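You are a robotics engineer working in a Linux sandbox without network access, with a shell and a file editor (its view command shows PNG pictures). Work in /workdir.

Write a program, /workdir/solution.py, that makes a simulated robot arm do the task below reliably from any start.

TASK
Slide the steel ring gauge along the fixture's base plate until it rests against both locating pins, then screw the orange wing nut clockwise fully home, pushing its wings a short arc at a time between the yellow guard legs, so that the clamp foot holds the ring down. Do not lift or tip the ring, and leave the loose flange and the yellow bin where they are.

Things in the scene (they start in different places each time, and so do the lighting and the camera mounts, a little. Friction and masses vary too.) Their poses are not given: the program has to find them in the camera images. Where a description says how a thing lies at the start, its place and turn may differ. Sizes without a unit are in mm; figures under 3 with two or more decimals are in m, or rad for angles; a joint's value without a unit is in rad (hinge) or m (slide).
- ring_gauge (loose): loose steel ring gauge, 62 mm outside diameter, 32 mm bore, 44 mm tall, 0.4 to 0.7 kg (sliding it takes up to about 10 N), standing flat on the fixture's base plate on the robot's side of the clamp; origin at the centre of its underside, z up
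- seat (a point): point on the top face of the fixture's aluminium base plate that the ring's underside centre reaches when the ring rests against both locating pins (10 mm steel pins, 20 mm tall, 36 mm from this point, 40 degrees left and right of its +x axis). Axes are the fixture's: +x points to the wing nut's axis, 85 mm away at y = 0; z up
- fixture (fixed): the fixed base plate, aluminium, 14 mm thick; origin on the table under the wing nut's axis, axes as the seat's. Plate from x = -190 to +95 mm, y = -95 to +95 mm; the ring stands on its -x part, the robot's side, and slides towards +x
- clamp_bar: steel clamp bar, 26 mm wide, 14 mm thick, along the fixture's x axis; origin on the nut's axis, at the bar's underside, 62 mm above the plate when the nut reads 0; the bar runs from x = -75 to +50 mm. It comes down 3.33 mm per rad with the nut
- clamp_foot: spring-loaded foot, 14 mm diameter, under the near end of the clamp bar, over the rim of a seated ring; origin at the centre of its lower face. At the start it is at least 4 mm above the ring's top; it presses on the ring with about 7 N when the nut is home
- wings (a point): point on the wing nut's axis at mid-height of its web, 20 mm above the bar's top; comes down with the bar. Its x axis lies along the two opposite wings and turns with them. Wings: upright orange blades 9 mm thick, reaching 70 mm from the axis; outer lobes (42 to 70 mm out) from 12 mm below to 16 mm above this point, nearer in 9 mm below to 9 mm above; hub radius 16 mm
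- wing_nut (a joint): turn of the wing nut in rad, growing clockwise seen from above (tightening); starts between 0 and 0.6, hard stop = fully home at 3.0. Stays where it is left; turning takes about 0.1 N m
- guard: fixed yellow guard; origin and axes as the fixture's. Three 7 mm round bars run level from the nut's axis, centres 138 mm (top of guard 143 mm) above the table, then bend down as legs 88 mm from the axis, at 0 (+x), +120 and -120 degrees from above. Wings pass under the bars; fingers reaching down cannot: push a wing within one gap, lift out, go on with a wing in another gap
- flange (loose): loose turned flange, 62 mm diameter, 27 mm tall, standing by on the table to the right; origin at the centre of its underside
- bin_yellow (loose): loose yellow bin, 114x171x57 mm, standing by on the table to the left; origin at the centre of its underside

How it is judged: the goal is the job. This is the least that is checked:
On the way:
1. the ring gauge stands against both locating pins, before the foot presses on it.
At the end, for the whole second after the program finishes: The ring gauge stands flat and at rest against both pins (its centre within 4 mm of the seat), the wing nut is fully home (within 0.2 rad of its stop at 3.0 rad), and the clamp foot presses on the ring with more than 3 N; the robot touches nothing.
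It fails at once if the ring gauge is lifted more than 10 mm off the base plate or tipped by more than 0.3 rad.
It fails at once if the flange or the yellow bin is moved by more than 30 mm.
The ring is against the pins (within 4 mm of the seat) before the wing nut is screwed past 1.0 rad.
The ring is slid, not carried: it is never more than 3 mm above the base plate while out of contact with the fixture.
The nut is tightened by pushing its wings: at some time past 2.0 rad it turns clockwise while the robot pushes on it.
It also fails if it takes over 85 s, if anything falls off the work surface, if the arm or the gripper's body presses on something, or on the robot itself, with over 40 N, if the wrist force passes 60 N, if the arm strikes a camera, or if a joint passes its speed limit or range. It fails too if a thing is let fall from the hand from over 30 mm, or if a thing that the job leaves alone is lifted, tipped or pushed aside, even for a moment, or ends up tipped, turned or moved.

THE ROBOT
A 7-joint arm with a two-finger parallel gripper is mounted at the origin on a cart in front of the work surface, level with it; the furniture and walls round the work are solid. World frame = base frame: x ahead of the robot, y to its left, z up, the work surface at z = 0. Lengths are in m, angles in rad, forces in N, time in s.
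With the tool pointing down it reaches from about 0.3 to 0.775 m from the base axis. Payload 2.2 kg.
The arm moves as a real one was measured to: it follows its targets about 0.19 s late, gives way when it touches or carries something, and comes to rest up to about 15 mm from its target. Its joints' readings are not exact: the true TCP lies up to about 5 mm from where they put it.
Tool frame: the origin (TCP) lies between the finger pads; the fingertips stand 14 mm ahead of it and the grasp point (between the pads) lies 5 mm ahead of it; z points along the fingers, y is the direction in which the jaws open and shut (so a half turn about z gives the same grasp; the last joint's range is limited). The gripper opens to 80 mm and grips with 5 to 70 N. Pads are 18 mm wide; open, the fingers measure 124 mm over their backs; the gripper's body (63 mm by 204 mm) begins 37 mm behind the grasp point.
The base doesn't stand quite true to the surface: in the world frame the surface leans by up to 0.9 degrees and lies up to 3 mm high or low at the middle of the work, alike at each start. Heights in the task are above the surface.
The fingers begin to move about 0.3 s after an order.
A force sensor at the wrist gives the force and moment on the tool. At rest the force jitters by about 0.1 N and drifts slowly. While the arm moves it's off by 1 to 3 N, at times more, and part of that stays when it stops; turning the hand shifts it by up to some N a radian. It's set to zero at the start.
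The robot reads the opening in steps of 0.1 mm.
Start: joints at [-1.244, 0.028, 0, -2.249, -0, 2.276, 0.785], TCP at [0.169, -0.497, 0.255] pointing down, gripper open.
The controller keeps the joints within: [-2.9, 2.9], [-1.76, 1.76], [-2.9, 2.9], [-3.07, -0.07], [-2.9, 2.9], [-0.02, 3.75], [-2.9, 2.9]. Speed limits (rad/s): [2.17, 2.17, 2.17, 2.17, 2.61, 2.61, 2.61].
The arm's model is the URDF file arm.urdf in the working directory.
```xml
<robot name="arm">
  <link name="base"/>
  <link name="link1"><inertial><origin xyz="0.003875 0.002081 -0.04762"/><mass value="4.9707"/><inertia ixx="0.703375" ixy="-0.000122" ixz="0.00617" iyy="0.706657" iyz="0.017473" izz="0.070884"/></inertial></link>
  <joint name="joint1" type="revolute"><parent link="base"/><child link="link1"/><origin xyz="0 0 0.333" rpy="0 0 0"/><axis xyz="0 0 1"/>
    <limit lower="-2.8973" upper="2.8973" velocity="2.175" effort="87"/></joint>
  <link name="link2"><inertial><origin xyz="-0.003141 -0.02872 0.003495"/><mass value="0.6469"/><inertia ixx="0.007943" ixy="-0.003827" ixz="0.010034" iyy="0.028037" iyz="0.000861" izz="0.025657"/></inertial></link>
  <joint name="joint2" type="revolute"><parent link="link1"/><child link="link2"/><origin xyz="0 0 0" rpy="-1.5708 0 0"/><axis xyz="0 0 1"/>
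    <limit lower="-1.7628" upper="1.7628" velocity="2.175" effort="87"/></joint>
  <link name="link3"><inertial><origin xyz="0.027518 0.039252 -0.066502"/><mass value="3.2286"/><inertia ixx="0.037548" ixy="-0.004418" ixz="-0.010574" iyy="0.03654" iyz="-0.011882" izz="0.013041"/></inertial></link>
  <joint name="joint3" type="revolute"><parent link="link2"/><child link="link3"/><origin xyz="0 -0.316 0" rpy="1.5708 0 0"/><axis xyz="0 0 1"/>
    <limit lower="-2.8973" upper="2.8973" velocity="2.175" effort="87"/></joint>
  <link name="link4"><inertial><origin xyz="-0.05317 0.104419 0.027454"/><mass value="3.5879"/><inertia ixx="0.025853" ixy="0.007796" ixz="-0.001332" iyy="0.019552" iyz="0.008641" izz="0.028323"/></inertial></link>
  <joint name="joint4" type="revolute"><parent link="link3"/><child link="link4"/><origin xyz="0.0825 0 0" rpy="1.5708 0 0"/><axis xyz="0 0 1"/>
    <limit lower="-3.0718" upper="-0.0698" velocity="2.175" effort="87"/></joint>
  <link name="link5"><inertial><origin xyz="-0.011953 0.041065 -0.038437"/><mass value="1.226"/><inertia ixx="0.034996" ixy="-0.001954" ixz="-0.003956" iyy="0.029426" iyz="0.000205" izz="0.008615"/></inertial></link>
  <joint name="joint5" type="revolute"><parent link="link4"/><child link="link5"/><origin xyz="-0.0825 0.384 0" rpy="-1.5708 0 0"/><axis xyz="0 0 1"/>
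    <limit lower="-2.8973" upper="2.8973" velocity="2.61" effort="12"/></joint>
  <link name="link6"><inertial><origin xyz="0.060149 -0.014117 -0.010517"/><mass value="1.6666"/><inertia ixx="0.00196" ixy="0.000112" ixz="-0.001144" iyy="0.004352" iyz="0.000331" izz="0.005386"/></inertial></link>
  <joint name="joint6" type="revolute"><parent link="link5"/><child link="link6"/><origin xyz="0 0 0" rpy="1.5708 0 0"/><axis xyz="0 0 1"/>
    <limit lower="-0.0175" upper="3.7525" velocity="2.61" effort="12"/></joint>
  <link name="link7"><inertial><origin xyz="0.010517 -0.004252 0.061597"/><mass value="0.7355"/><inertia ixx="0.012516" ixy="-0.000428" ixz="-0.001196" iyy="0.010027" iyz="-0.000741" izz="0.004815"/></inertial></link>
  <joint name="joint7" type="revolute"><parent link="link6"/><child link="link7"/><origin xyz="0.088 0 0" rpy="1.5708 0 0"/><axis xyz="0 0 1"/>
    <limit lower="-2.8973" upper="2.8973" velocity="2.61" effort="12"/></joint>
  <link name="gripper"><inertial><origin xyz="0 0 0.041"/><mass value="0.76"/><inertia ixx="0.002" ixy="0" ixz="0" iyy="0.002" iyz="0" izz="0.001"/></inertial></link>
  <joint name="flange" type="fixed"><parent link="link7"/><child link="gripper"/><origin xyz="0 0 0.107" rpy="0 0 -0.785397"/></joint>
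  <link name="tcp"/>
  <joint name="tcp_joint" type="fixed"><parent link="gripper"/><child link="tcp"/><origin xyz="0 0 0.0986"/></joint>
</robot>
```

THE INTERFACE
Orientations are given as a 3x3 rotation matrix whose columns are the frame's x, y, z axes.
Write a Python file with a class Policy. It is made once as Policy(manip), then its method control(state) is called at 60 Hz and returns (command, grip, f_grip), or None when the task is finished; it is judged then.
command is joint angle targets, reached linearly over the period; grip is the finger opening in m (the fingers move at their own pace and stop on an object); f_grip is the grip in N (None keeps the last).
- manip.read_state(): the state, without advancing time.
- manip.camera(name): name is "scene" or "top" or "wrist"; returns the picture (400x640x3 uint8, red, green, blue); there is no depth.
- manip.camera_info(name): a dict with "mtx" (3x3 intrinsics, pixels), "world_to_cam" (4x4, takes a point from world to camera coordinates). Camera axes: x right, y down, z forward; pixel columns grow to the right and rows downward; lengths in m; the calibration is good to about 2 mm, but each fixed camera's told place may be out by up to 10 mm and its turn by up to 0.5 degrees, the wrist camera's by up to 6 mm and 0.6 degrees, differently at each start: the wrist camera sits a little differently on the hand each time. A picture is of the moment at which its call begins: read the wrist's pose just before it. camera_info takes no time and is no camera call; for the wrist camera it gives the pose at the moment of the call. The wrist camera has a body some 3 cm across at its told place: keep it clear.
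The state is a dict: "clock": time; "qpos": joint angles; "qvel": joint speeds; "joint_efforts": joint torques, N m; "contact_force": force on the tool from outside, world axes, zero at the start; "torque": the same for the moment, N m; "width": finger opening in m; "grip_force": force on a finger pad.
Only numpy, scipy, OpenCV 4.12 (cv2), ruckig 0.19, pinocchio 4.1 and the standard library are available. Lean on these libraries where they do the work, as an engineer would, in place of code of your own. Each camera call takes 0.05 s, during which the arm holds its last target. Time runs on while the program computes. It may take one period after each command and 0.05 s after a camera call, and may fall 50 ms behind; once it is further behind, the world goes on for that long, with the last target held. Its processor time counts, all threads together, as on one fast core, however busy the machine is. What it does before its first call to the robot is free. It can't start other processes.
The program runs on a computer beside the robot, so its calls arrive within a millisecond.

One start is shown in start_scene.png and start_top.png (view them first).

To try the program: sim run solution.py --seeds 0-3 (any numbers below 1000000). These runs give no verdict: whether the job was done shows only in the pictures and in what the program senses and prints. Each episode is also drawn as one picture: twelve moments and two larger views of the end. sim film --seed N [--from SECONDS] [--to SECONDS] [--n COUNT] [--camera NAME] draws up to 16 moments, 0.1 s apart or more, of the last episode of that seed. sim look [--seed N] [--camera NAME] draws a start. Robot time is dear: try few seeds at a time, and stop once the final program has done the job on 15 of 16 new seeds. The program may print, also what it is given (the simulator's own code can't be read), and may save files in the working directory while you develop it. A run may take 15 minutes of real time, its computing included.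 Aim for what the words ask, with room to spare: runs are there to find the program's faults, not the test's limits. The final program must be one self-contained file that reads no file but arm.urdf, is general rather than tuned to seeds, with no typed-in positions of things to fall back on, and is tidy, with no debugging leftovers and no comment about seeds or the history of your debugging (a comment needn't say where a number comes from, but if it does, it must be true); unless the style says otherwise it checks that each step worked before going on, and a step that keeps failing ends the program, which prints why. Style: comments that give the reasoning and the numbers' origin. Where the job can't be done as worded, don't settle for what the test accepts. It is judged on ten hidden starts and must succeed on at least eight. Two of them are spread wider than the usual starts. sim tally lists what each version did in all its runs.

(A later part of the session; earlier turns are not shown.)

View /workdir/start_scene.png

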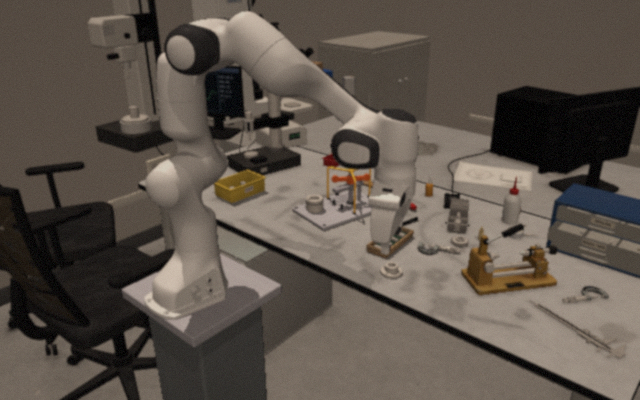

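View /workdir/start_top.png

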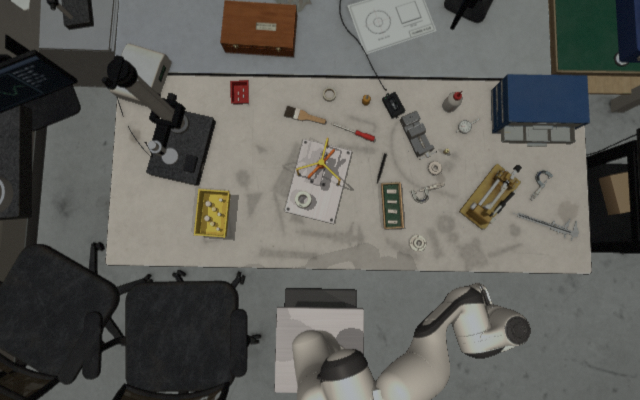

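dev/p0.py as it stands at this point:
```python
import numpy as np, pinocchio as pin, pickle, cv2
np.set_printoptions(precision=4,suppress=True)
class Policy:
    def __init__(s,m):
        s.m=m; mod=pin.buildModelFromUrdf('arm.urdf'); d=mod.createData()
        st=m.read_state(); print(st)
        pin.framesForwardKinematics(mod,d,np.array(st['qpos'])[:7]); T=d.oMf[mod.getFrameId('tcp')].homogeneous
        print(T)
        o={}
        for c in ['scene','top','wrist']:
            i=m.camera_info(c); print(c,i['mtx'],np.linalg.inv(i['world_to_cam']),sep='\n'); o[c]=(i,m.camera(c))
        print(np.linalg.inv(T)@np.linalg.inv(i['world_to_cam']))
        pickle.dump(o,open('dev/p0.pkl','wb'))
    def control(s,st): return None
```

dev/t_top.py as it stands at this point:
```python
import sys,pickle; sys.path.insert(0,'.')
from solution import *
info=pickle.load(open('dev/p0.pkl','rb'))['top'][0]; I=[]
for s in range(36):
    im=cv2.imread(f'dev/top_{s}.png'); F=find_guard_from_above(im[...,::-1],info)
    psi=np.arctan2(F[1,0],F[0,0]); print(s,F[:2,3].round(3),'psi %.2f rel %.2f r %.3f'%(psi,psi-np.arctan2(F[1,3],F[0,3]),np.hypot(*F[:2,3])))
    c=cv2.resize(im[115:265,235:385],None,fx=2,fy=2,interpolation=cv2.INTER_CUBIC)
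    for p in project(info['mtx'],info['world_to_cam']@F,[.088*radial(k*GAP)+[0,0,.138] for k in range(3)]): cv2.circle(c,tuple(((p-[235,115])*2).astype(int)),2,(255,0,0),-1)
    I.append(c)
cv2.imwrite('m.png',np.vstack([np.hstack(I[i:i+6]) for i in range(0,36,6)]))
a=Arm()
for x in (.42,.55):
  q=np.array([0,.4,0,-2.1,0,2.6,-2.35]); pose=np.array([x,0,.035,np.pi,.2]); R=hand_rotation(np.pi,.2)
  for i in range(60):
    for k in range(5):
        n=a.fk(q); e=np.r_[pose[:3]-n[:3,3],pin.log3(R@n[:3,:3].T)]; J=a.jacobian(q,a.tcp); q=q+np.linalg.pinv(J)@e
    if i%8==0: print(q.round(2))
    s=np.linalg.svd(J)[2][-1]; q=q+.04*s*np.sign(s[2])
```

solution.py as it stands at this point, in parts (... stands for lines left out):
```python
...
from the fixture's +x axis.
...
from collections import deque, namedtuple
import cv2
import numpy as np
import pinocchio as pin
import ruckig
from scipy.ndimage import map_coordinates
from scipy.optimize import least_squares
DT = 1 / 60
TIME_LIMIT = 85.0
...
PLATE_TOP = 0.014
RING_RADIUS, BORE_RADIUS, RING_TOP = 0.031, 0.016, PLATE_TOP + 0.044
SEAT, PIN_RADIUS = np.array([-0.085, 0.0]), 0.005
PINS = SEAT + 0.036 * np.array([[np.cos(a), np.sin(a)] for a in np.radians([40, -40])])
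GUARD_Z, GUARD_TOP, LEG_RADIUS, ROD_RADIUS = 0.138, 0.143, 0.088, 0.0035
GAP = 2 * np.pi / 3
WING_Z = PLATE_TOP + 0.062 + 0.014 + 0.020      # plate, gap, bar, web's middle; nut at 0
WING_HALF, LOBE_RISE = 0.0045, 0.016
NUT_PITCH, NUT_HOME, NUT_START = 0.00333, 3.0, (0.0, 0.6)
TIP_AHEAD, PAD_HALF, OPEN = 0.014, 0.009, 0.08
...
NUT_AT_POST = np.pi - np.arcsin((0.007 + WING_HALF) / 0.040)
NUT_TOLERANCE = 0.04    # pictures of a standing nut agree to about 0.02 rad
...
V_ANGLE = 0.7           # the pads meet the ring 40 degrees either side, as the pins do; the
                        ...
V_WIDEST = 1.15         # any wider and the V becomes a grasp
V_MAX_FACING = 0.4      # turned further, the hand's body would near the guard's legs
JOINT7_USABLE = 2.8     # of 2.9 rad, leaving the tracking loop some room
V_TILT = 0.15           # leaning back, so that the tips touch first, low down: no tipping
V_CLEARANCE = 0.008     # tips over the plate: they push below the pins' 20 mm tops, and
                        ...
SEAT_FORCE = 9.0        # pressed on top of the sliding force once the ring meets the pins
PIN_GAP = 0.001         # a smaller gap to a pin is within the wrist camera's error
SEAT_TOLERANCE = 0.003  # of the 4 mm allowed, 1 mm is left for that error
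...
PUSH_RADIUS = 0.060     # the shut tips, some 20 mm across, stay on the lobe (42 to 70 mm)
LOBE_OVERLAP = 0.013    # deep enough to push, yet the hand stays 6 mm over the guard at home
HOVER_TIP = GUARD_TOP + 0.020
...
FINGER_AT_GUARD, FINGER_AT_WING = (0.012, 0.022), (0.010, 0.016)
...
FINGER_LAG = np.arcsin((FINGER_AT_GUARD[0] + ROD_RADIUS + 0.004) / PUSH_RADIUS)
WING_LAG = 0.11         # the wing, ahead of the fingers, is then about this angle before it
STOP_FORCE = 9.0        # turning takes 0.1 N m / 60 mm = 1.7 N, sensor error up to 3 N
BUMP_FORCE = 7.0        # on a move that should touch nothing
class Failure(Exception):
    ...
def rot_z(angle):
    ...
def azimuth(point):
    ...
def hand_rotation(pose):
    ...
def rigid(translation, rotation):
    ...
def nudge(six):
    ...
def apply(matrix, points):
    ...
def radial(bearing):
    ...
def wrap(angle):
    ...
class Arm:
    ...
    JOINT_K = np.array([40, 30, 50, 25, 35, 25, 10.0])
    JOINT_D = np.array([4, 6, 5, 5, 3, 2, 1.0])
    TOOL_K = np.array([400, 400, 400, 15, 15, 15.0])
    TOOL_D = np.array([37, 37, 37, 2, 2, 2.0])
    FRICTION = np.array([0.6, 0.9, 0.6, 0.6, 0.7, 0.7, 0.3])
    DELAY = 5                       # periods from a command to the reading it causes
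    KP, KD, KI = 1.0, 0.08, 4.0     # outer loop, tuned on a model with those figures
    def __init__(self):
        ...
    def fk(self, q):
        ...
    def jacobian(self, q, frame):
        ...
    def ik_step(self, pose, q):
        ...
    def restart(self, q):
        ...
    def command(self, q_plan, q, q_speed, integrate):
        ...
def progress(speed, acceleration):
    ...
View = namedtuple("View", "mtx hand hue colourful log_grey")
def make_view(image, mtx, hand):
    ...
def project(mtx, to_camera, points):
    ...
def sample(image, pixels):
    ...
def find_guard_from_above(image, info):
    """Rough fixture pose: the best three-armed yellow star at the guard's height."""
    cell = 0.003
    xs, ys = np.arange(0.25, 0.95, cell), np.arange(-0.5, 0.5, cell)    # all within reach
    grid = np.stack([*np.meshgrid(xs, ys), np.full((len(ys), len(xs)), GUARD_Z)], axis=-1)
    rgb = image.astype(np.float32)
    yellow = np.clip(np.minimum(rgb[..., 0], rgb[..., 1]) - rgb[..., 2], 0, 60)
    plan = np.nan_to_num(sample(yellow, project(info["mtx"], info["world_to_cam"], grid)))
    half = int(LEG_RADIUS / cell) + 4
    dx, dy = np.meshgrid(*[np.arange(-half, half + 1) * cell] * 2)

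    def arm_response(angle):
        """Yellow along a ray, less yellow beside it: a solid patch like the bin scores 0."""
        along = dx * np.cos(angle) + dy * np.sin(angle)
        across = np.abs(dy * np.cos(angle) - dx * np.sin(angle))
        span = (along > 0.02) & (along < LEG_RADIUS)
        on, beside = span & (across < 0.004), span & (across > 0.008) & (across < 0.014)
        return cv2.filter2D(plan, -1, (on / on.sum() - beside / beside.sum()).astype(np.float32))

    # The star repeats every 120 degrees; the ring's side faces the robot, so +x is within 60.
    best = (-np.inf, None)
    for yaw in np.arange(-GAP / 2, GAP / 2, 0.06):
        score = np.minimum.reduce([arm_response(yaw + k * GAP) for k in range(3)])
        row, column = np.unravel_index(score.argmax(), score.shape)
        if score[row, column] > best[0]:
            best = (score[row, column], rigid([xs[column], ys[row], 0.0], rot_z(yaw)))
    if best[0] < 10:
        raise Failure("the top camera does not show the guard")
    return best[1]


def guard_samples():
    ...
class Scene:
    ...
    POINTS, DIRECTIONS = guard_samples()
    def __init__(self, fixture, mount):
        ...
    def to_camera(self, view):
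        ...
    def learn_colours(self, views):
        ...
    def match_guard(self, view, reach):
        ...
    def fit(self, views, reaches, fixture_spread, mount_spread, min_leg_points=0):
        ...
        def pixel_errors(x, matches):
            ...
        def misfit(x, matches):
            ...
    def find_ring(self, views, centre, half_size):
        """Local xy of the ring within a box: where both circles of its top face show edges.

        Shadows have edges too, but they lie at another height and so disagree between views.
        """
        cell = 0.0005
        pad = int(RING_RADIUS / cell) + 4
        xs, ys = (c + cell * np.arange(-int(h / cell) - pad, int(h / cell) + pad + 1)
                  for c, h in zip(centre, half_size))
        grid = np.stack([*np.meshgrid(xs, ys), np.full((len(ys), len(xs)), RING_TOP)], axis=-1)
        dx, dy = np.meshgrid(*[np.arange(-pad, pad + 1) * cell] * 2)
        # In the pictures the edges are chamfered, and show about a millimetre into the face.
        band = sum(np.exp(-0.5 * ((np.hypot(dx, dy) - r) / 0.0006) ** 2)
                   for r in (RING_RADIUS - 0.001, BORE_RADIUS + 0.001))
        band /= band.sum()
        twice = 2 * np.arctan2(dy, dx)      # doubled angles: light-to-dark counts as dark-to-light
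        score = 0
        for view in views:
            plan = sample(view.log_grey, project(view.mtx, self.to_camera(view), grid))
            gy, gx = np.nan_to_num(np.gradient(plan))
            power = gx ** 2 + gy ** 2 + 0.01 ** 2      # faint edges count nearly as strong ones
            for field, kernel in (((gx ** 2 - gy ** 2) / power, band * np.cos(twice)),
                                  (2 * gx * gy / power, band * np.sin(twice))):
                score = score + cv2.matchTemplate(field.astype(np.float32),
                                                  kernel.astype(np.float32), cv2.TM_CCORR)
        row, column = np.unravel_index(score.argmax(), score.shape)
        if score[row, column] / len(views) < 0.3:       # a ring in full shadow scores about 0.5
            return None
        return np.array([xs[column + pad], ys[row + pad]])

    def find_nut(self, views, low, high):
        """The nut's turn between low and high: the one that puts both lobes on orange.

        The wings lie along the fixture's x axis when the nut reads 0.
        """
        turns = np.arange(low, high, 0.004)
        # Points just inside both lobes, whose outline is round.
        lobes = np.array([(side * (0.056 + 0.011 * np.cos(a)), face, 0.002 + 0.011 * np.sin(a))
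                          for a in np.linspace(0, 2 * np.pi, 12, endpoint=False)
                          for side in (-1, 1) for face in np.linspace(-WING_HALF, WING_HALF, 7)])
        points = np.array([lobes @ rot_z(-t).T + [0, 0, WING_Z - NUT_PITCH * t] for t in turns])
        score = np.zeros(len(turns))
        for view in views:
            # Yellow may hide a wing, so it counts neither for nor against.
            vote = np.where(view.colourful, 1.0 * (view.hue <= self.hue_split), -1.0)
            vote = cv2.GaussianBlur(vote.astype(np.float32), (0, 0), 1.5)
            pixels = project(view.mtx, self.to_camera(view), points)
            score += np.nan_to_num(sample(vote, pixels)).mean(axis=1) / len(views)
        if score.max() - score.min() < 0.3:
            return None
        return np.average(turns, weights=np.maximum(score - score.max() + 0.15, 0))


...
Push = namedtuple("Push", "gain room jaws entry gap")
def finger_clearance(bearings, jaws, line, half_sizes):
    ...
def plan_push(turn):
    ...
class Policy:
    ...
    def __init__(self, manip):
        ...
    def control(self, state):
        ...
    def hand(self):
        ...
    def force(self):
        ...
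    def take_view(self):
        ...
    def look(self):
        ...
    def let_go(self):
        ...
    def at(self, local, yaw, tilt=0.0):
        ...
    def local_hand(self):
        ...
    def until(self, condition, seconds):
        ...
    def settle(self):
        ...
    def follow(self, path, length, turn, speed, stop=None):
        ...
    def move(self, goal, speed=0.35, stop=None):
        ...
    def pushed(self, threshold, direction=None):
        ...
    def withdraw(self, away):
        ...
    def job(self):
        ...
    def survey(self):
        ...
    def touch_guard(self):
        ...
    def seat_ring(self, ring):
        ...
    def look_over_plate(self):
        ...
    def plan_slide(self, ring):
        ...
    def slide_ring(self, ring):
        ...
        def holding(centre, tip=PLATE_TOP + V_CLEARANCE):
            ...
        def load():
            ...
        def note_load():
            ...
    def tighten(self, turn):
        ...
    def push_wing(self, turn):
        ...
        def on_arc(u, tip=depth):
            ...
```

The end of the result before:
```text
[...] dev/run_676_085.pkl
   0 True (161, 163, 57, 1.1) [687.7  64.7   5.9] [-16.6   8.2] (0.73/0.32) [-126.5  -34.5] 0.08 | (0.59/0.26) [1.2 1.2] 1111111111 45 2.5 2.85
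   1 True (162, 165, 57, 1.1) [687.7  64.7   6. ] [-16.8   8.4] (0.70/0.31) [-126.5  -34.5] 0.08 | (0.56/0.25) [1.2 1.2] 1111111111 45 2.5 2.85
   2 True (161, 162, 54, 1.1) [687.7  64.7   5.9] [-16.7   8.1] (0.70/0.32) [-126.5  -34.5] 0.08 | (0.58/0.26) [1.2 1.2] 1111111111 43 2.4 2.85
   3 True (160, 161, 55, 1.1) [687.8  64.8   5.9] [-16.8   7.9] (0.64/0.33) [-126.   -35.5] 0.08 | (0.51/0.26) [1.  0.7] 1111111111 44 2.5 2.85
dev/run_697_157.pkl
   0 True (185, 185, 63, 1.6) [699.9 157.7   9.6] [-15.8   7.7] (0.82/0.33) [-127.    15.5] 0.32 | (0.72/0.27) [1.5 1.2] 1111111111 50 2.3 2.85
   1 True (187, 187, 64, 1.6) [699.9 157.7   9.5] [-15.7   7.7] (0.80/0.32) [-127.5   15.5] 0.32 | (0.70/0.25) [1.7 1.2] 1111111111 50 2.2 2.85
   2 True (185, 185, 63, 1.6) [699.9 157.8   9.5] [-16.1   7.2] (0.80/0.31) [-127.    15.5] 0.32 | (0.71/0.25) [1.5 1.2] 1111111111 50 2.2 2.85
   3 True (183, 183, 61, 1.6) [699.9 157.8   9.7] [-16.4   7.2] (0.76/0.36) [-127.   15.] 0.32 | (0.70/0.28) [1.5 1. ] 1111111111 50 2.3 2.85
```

```bash
cd /workdir; python3 - <<'E'
s=open('solution.py').read()
i=s.index("        if score[row, column] / len(views) < 0.3:"); j=s.index("            return None",i)
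s=s[:i]+'''        # Shadow and haze lower all scores alike, so judge by the lead over any place more than
        # 5 mm away; in pictures the ring scores about twice as much.
        best = score[row, column]
        score[max(row - 10, 0):row + 11, max(column - 10, 0):column + 11] = 0
        if best <= 1.3 * score.max():
'''+s[j:]
open('solution.py','w').write(s)
E
python3 - <<'E'
import pickle
src=open('solution.py').read().replace("    if best[0] < 10:","    print(round(best[0]),end=' ')\n    if best[0] < 10:"); exec(src)
info=pickle.load(open('dev/p0.pkl','rb'))['top'][0]
for s in range(0,36,2): find_guard_from_above(cv2.imread(f'dev/top_{s}.png')[...,::-1],info)
print(); find_guard_from_above((cv2.imread('dev/top_25.png')[...,::-1]*.5+40).astype(np.uint8),info)
E
awk 'length>100' solution.py; sim run solution.py --seeds 1011,1015
```

```text
37 35 43 34 34 41 37 42 41 37 41 38 34 30 38 38 36 35 
18 seed 1011: ran (53.51 s, 0.39 s of it while the program computed)
  peaks (forces smoothed over 0.04 s; joint_speed as a share of its limit): {'wrist_N': 20.62, 'joint_speed': 0.75}
  printed:
    Ring at [-132.    17.5] mm, nut at 0.15 rad
    Ring 1.2 mm from the seat, gaps to the pins [-1.2 -0.3] mm, pins felt: True
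    Nut at 0.95 rad, stop felt: False
    Nut at 2.00 rad, stop felt: False
    Nut at 2.85 rad, stop felt: True
    Nut at 2.85 rad, stop felt: True
    The nut goes no further but is NOT fully home: a wing is against the clamp's guide post, 0.15 rad short of the stop
    Finished at 52.2 s
seed 1015: ran (53.82 s, 0.42 s of it while the program computed)
  peaks (forces smoothed over 0.04 s; joint_speed as a share of its limit): {'wrist_N': 21.03, 'joint_speed': 0.78}
  printed:
    Ring at [-138.5  -11. ] mm, nut at 0.36 rad
    Ring 1.3 mm from the seat, gaps to the pins [-1.3 -0.6] mm, pins felt: True
    Nut at 0.97 rad, stop felt: False
    Nut at 2.00 rad, stop felt: False
    Nut at 2.85 rad, stop felt: True
    Nut at 2.85 rad, stop felt: True
    The nut goes no further but is NOT fully home: a wing is against the clamp's guide post, 0.15 rad short of the stop
    Finished at 52.5 s
seed 1011 drawn, picture: /workdir/pics/film_29_1011.png
seed 1015 drawn, picture: /workdir/pics/film_29_1015.png
2 run
```

```bash
cd /workdir; python3 - <<'E'
s=open('solution.py').read()
a="        The wings lie along the fixture's x axis when the nut reads 0.\n"
assert a in s
s=s.replace(a,"        The wings lie along the fixture's x axis when the nut reads 0: in pictures their\n        bearings at the start span just the nut's stated 0 to 0.6 rad.\n")
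open('solution.py','w').write(s)
E
md5sum solution.py; sim run solution.py --seeds 2000-2007 | grep -v -E "drawn|printed|Nut at (0.9|1.9|2.0)|Finished|goes no"
```

```text
cfde301224a5d36bbb6b2d885d27e2ea  solution.py
seed 2000: ran (53.05 s, 0.42 s of it while the program computed)
  peaks (forces smoothed over 0.04 s; joint_speed as a share of its limit): {'wrist_N': 19.92, 'joint_speed': 0.73}
    Ring at [-123.5   17. ] mm, nut at 0.22 rad
    Ring 2.0 mm from the seat, gaps to the pins [-1.9  0.1] mm, pins felt: True
    Nut at 2.85 rad, stop felt: True
    Nut at 2.85 rad, stop felt: True
seed 2001: ran (53.03 s, 0.38 s of it while the program computed)
  peaks (forces smoothed over 0.04 s; joint_speed as a share of its limit): {'wrist_N': 18.94, 'joint_speed': 0.72}
    Ring at [-126.5   20.5] mm, nut at 0.28 rad
    Ring 1.3 mm from the seat, gaps to the pins [-1.1 -0.8] mm, pins felt: True
    Nut at 2.85 rad, stop felt: True
    Nut at 2.84 rad, stop felt: True
seed 2002: ran (53.28 s, 0.34 s of it while the program computed)
  peaks (forces smoothed over 0.04 s; joint_speed as a share of its limit): {'wrist_N': 18.98, 'joint_speed': 0.78}
    Ring at [-131.5   23. ] mm, nut at 0.27 rad
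    Ring 1.6 mm from the seat, gaps to the pins [-1.6 -0.3] mm, pins felt: True
    Nut at 2.85 rad, stop felt: True
    Nut at 2.85 rad, stop felt: True
seed 2003: ran (54.38 s, 0.36 s of it while the program computed)
  peaks (forces smoothed over 0.04 s; joint_speed as a share of its limit): {'wrist_N': 19.9, 'joint_speed': 0.7}
    Ring at [-126.   25.] mm, nut at 0.01 rad
    Ring 1.5 mm from the seat, gaps to the pins [-1.1 -1.1] mm, pins felt: True
    Nut at 2.85 rad, stop felt: True
    Nut at 2.85 rad, stop felt: True
seed 2004: ran (53.48 s, 0.38 s of it while the program computed)
  peaks (forces smoothed over 0.04 s; joint_speed as a share of its limit): {'wrist_N': 19.55, 'joint_speed': 0.73}
    Ring at [-125.5  -39.5] mm, nut at 0.18 rad
    Ring 1.3 mm from the seat, gaps to the pins [-1.1 -0.8] mm, pins felt: True
    Nut at 2.86 rad, stop felt: True
    Nut at 2.85 rad, stop felt: True
seed 2005: ran (53.48 s, 0.42 s of it while the program computed)
  peaks (forces smoothed over 0.04 s; joint_speed as a share of its limit): {'wrist_N': 18.23, 'joint_speed': 0.72}
    Ring at [-124.    -3.5] mm, nut at 0.12 rad
    Ring 1.5 mm from the seat, gaps to the pins [-1.3 -1. ] mm, pins felt: True
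    Nut at 2.86 rad, stop felt: True
    Nut at 2.85 rad, stop felt: True
seed 2006: ran (53.75 s, 0.35 s of it while the program computed)
  peaks (forces smoothed over 0.04 s; joint_speed as a share of its limit): {'wrist_N': 19.67, 'joint_speed': 0.74}
    Ring at [-141.5   40. ] mm, nut at 0.54 rad
    Ring 1.2 mm from the seat, gaps to the pins [-0.9 -0.9] mm, pins felt: True
    Nut at 2.85 rad, stop felt: True
    Nut at 2.84 rad, stop felt: True
seed 2007: ran (52.81 s, 0.34 s of it while the program computed)
  peaks (forces smoothed over 0.04 s; joint_speed as a share of its limit): {'wrist_N': 19.96, 'joint_speed': 0.74}
    Ring at [-120.5   -4. ] mm, nut at 0.46 rad
    Ring 1.3 mm from the seat, gaps to the pins [-1.2  0.1] mm, pins felt: True
    Nut at 2.85 rad, stop felt: True
    Nut at 2.84 rad, stop felt: True
8 run
```

```bash
cd /workdir; sim run solution.py --seeds 2008-2015 | grep -v -E "drawn|printed|Nut at (0.9|1.9|2.0)|Finished|goes no"; sim tally; python3 -c "
import cv2,numpy as np,glob
I=[cv2.imread(glob.glob(f'pics/film_*_{s}.png')[0]) for s in range(2000,2016)]
W=[cv2.resize(i[675:,:600],(448,336),interpolation=cv2.INTER_AREA) for i in I]
cv2.imwrite('m.png',np.vstack([np.hstack(W[k:k+4]) for k in range(0,16,4)]))"
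```

View /workdir/m.png

```text
seed 2008: ran (53.79 s, 0.39 s of it while the program computed)
  peaks (forces smoothed over 0.04 s; joint_speed as a share of its limit): {'wrist_N': 20.83, 'joint_speed': 0.75}
    Ring at [-134.    48.5] mm, nut at 0.32 rad
    Ring 1.2 mm from the seat, gaps to the pins [-1.2 -0.3] mm, pins felt: True
    Nut at 2.85 rad, stop felt: True
    Nut at 2.85 rad, stop felt: True
seed 2009: ran (55.28 s, 0.34 s of it while the program computed)
  peaks (forces smoothed over 0.04 s; joint_speed as a share of its limit): {'wrist_N': 22.44, 'joint_speed': 0.75}
    Ring at [-138.5  -41. ] mm, nut at 0.04 rad
    Ring 1.8 mm from the seat, gaps to the pins [-1.7 -1. ] mm, pins felt: True
    Nut at 2.85 rad, stop felt: True
    Nut at 2.85 rad, stop felt: True
seed 2010: ran (53.32 s, 0.33 s of it while the program computed)
  peaks (forces smoothed over 0.04 s; joint_speed as a share of its limit): {'wrist_N': 18.6, 'joint_speed': 0.77}
    Ring at [-140.5   27. ] mm, nut at 0.50 rad
    Ring 1.0 mm from the seat, gaps to the pins [-0.8  0.5] mm, pins felt: True
    Nut at 2.85 rad, stop felt: True
    Nut at 2.85 rad, stop felt: True
seed 2011: ran (52.38 s, 0.42 s of it while the program computed)
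  peaks (forces smoothed over 0.04 s; joint_speed as a share of its limit): {'wrist_N': 20.31, 'joint_speed': 0.73}
    Ring at [-132.5   26. ] mm, nut at 0.55 rad
    Ring 0.9 mm from the seat, gaps to the pins [-0.9 -0.2] mm, pins felt: True
    Nut at 2.86 rad, stop felt: True
    Nut at 2.85 rad, stop felt: True
seed 2012: ran (54.53 s, 0.38 s of it while the program computed)
  peaks (forces smoothed over 0.04 s; joint_speed as a share of its limit): {'wrist_N': 22.93, 'joint_speed': 0.74}
    Ring at [-124.5   47.5] mm, nut at 0.01 rad
    Ring 1.5 mm from the seat, gaps to the pins [-1.4 -0.4] mm, pins felt: True
    Nut at 2.85 rad, stop felt: True
    Nut at 2.85 rad, stop felt: True
seed 2013: ran (61.28 s, 0.36 s of it while the program computed)
  peaks (forces smoothed over 0.04 s; joint_speed as a share of its limit): {'wrist_N': 20.27, 'joint_speed': 0.77}
    Ring at [-138.5  -41. ] mm, nut at 0.35 rad
    Ring 10.5 mm from the seat, gaps to the pins [10.2  5.9] mm, pins felt: False
    Ring 1.1 mm from the seat, gaps to the pins [-0.9 -0.9] mm, pins felt: True
    Nut at 2.86 rad, stop felt: True
    Nut at 2.85 rad, stop felt: True
seed 2014: ran (52.42 s, 0.35 s of it while the program computed)
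  peaks (forces smoothed over 0.04 s; joint_speed as a share of its limit): {'wrist_N': 20.33, 'joint_speed': 0.75}
    Ring at [-122.    12.5] mm, nut at 0.20 rad
    Ring 1.0 mm from the seat, gaps to the pins [-0.9 -0.6] mm, pins felt: True
    Nut at 2.85 rad, stop felt: True
    Nut at 2.85 rad, stop felt: True
seed 2015: ran (61.62 s, 0.43 s of it while the program computed)
  peaks (forces smoothed over 0.04 s; joint_speed as a share of its limit): {'wrist_N': 18.79, 'joint_speed': 0.74}
    Ring at [-120.  -43.] mm, nut at 0.59 rad
    Ring 10.3 mm from the seat, gaps to the pins [9.9 5.7] mm, pins felt: False
    Ring 1.3 mm from the seat, gaps to the pins [-0.9 -0.9] mm, pins felt: True
    Nut at 2.85 rad, stop felt: True
    Nut at 2.85 rad, stop felt: True
8 run
version 1, dev/p0.py: 1 runs, on seeds 0; peak wrist force 0 N, highest fall 0 mm, largest shift of a thing to be left alone 0 mm
version 2, dev/p1.py: 1 runs, on seeds 0; peak wrist force 2 N, highest fall 0 mm, largest shift of a thing to be left alone 0 mm
version 3, dev/d.py: 1 runs, on seeds 0; peak wrist force 18 N, highest fall 0 mm, largest shift of a thing to be left alone 0 mm
version 4, dev/d.py: 1 runs, on seeds 2; peak wrist force 26 N, highest fall 0 mm, largest shift of a thing to be left alone 0 mm
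version 5, dev/d.py: 4 runs, on seeds 1,12,23,33; peak wrist force 20 N, highest fall 0 mm, largest shift of a thing to be left alone 0 mm
version 6, dev/d.py: 1 runs, on seeds 20; peak wrist force 25 N, highest fall 0 mm, largest shift of a thing to be left alone 0 mm
version 7, solution.py: 16 runs, on seeds 1000-1015; peak wrist force 25 N, highest fall 0 mm, largest shift of a thing to be left alone 0 mm
version 8, dev/d.py: 2 runs, on seeds 1011,1015; peak wrist force 21 N, highest fall 0 mm, largest shift of a thing to be left alone 0 mm
version 9, solution.py: 2 runs, on seeds 1011,1015; peak wrist force 21 N, highest fall 0 mm, largest shift of a thing to be left alone 0 mm
version 10, solution.py as it stands: 16 runs, on seeds 2000-2015; peak wrist force 23 N, highest fall 0 mm, largest shift of a thing to be left alone 0 mm
```

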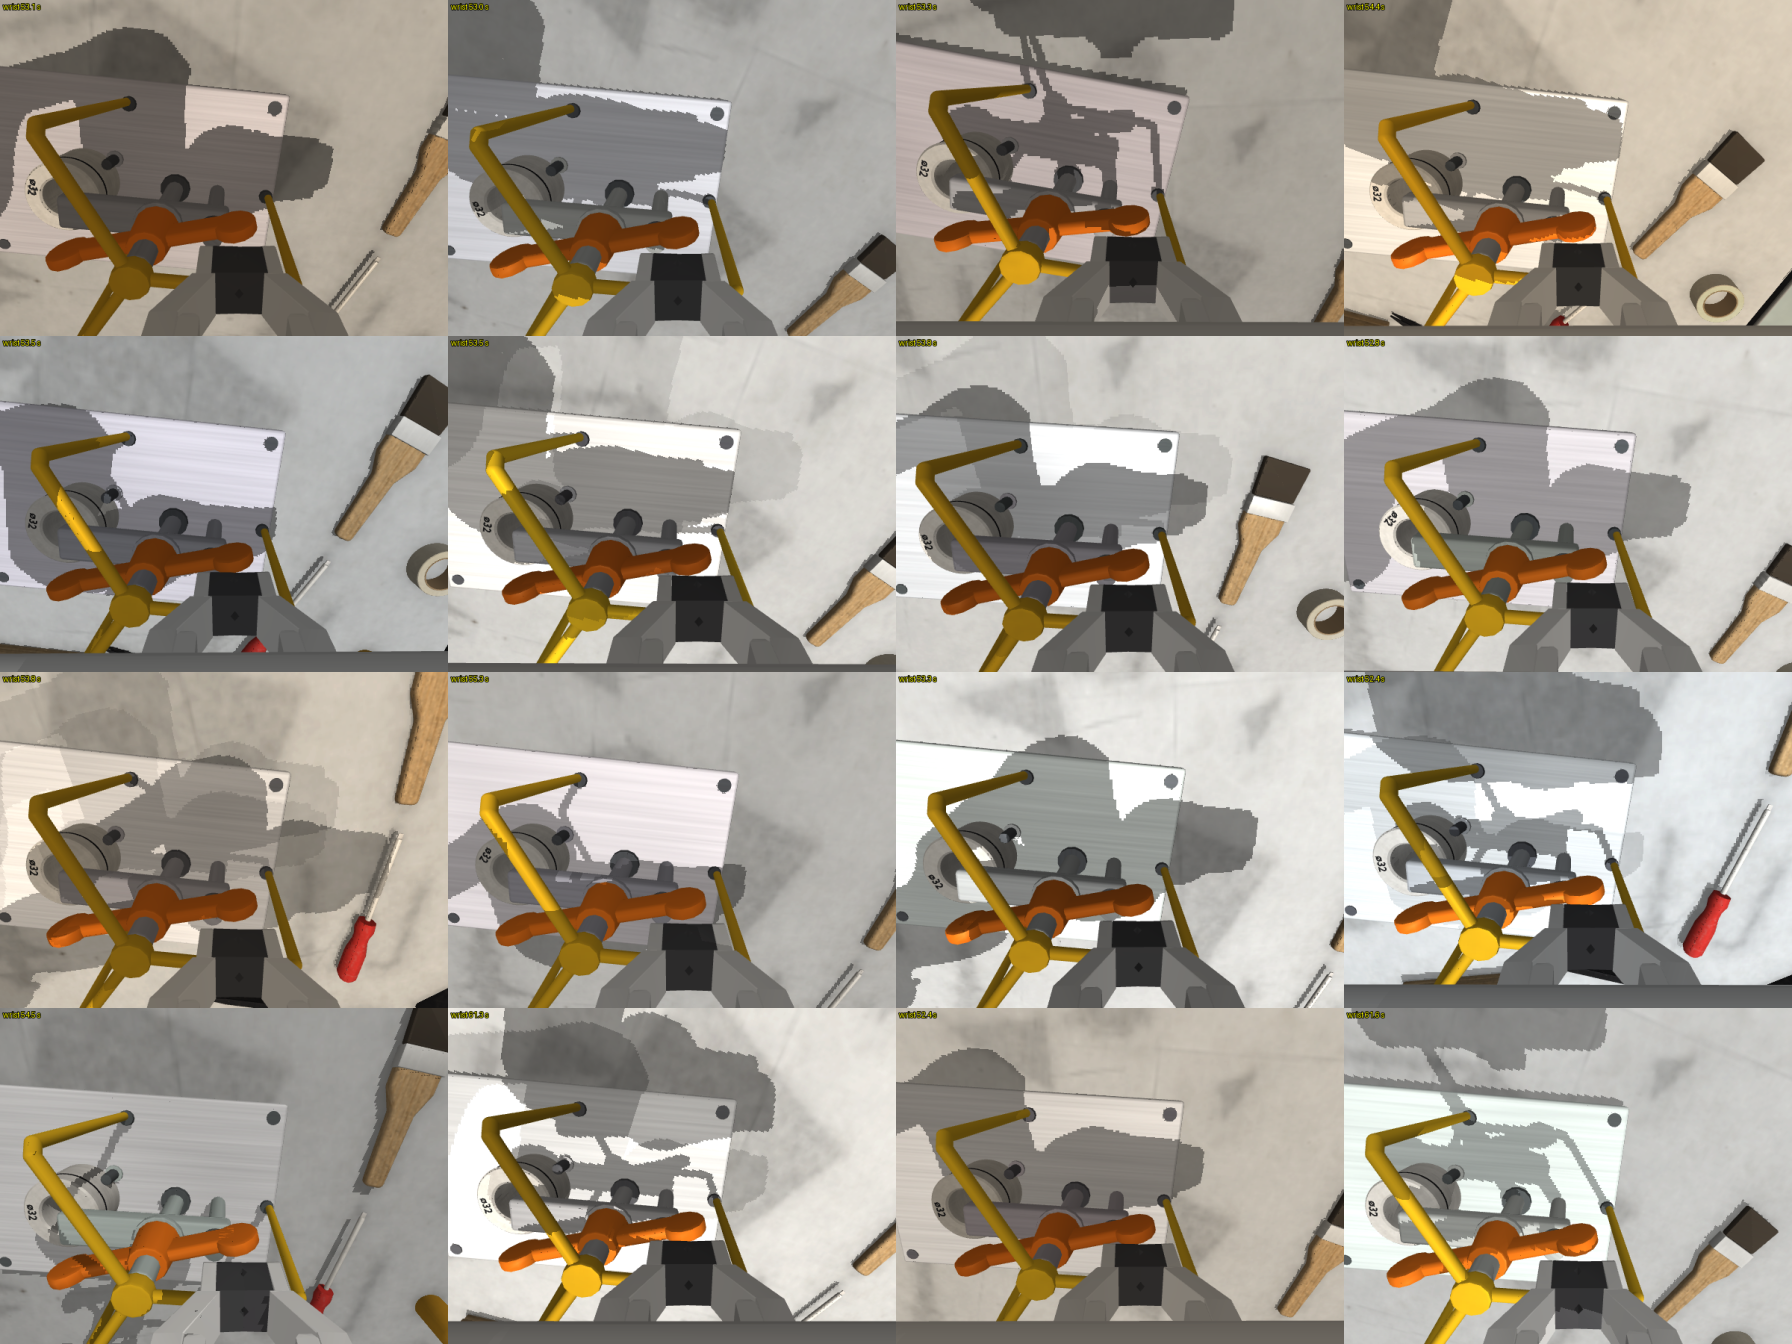

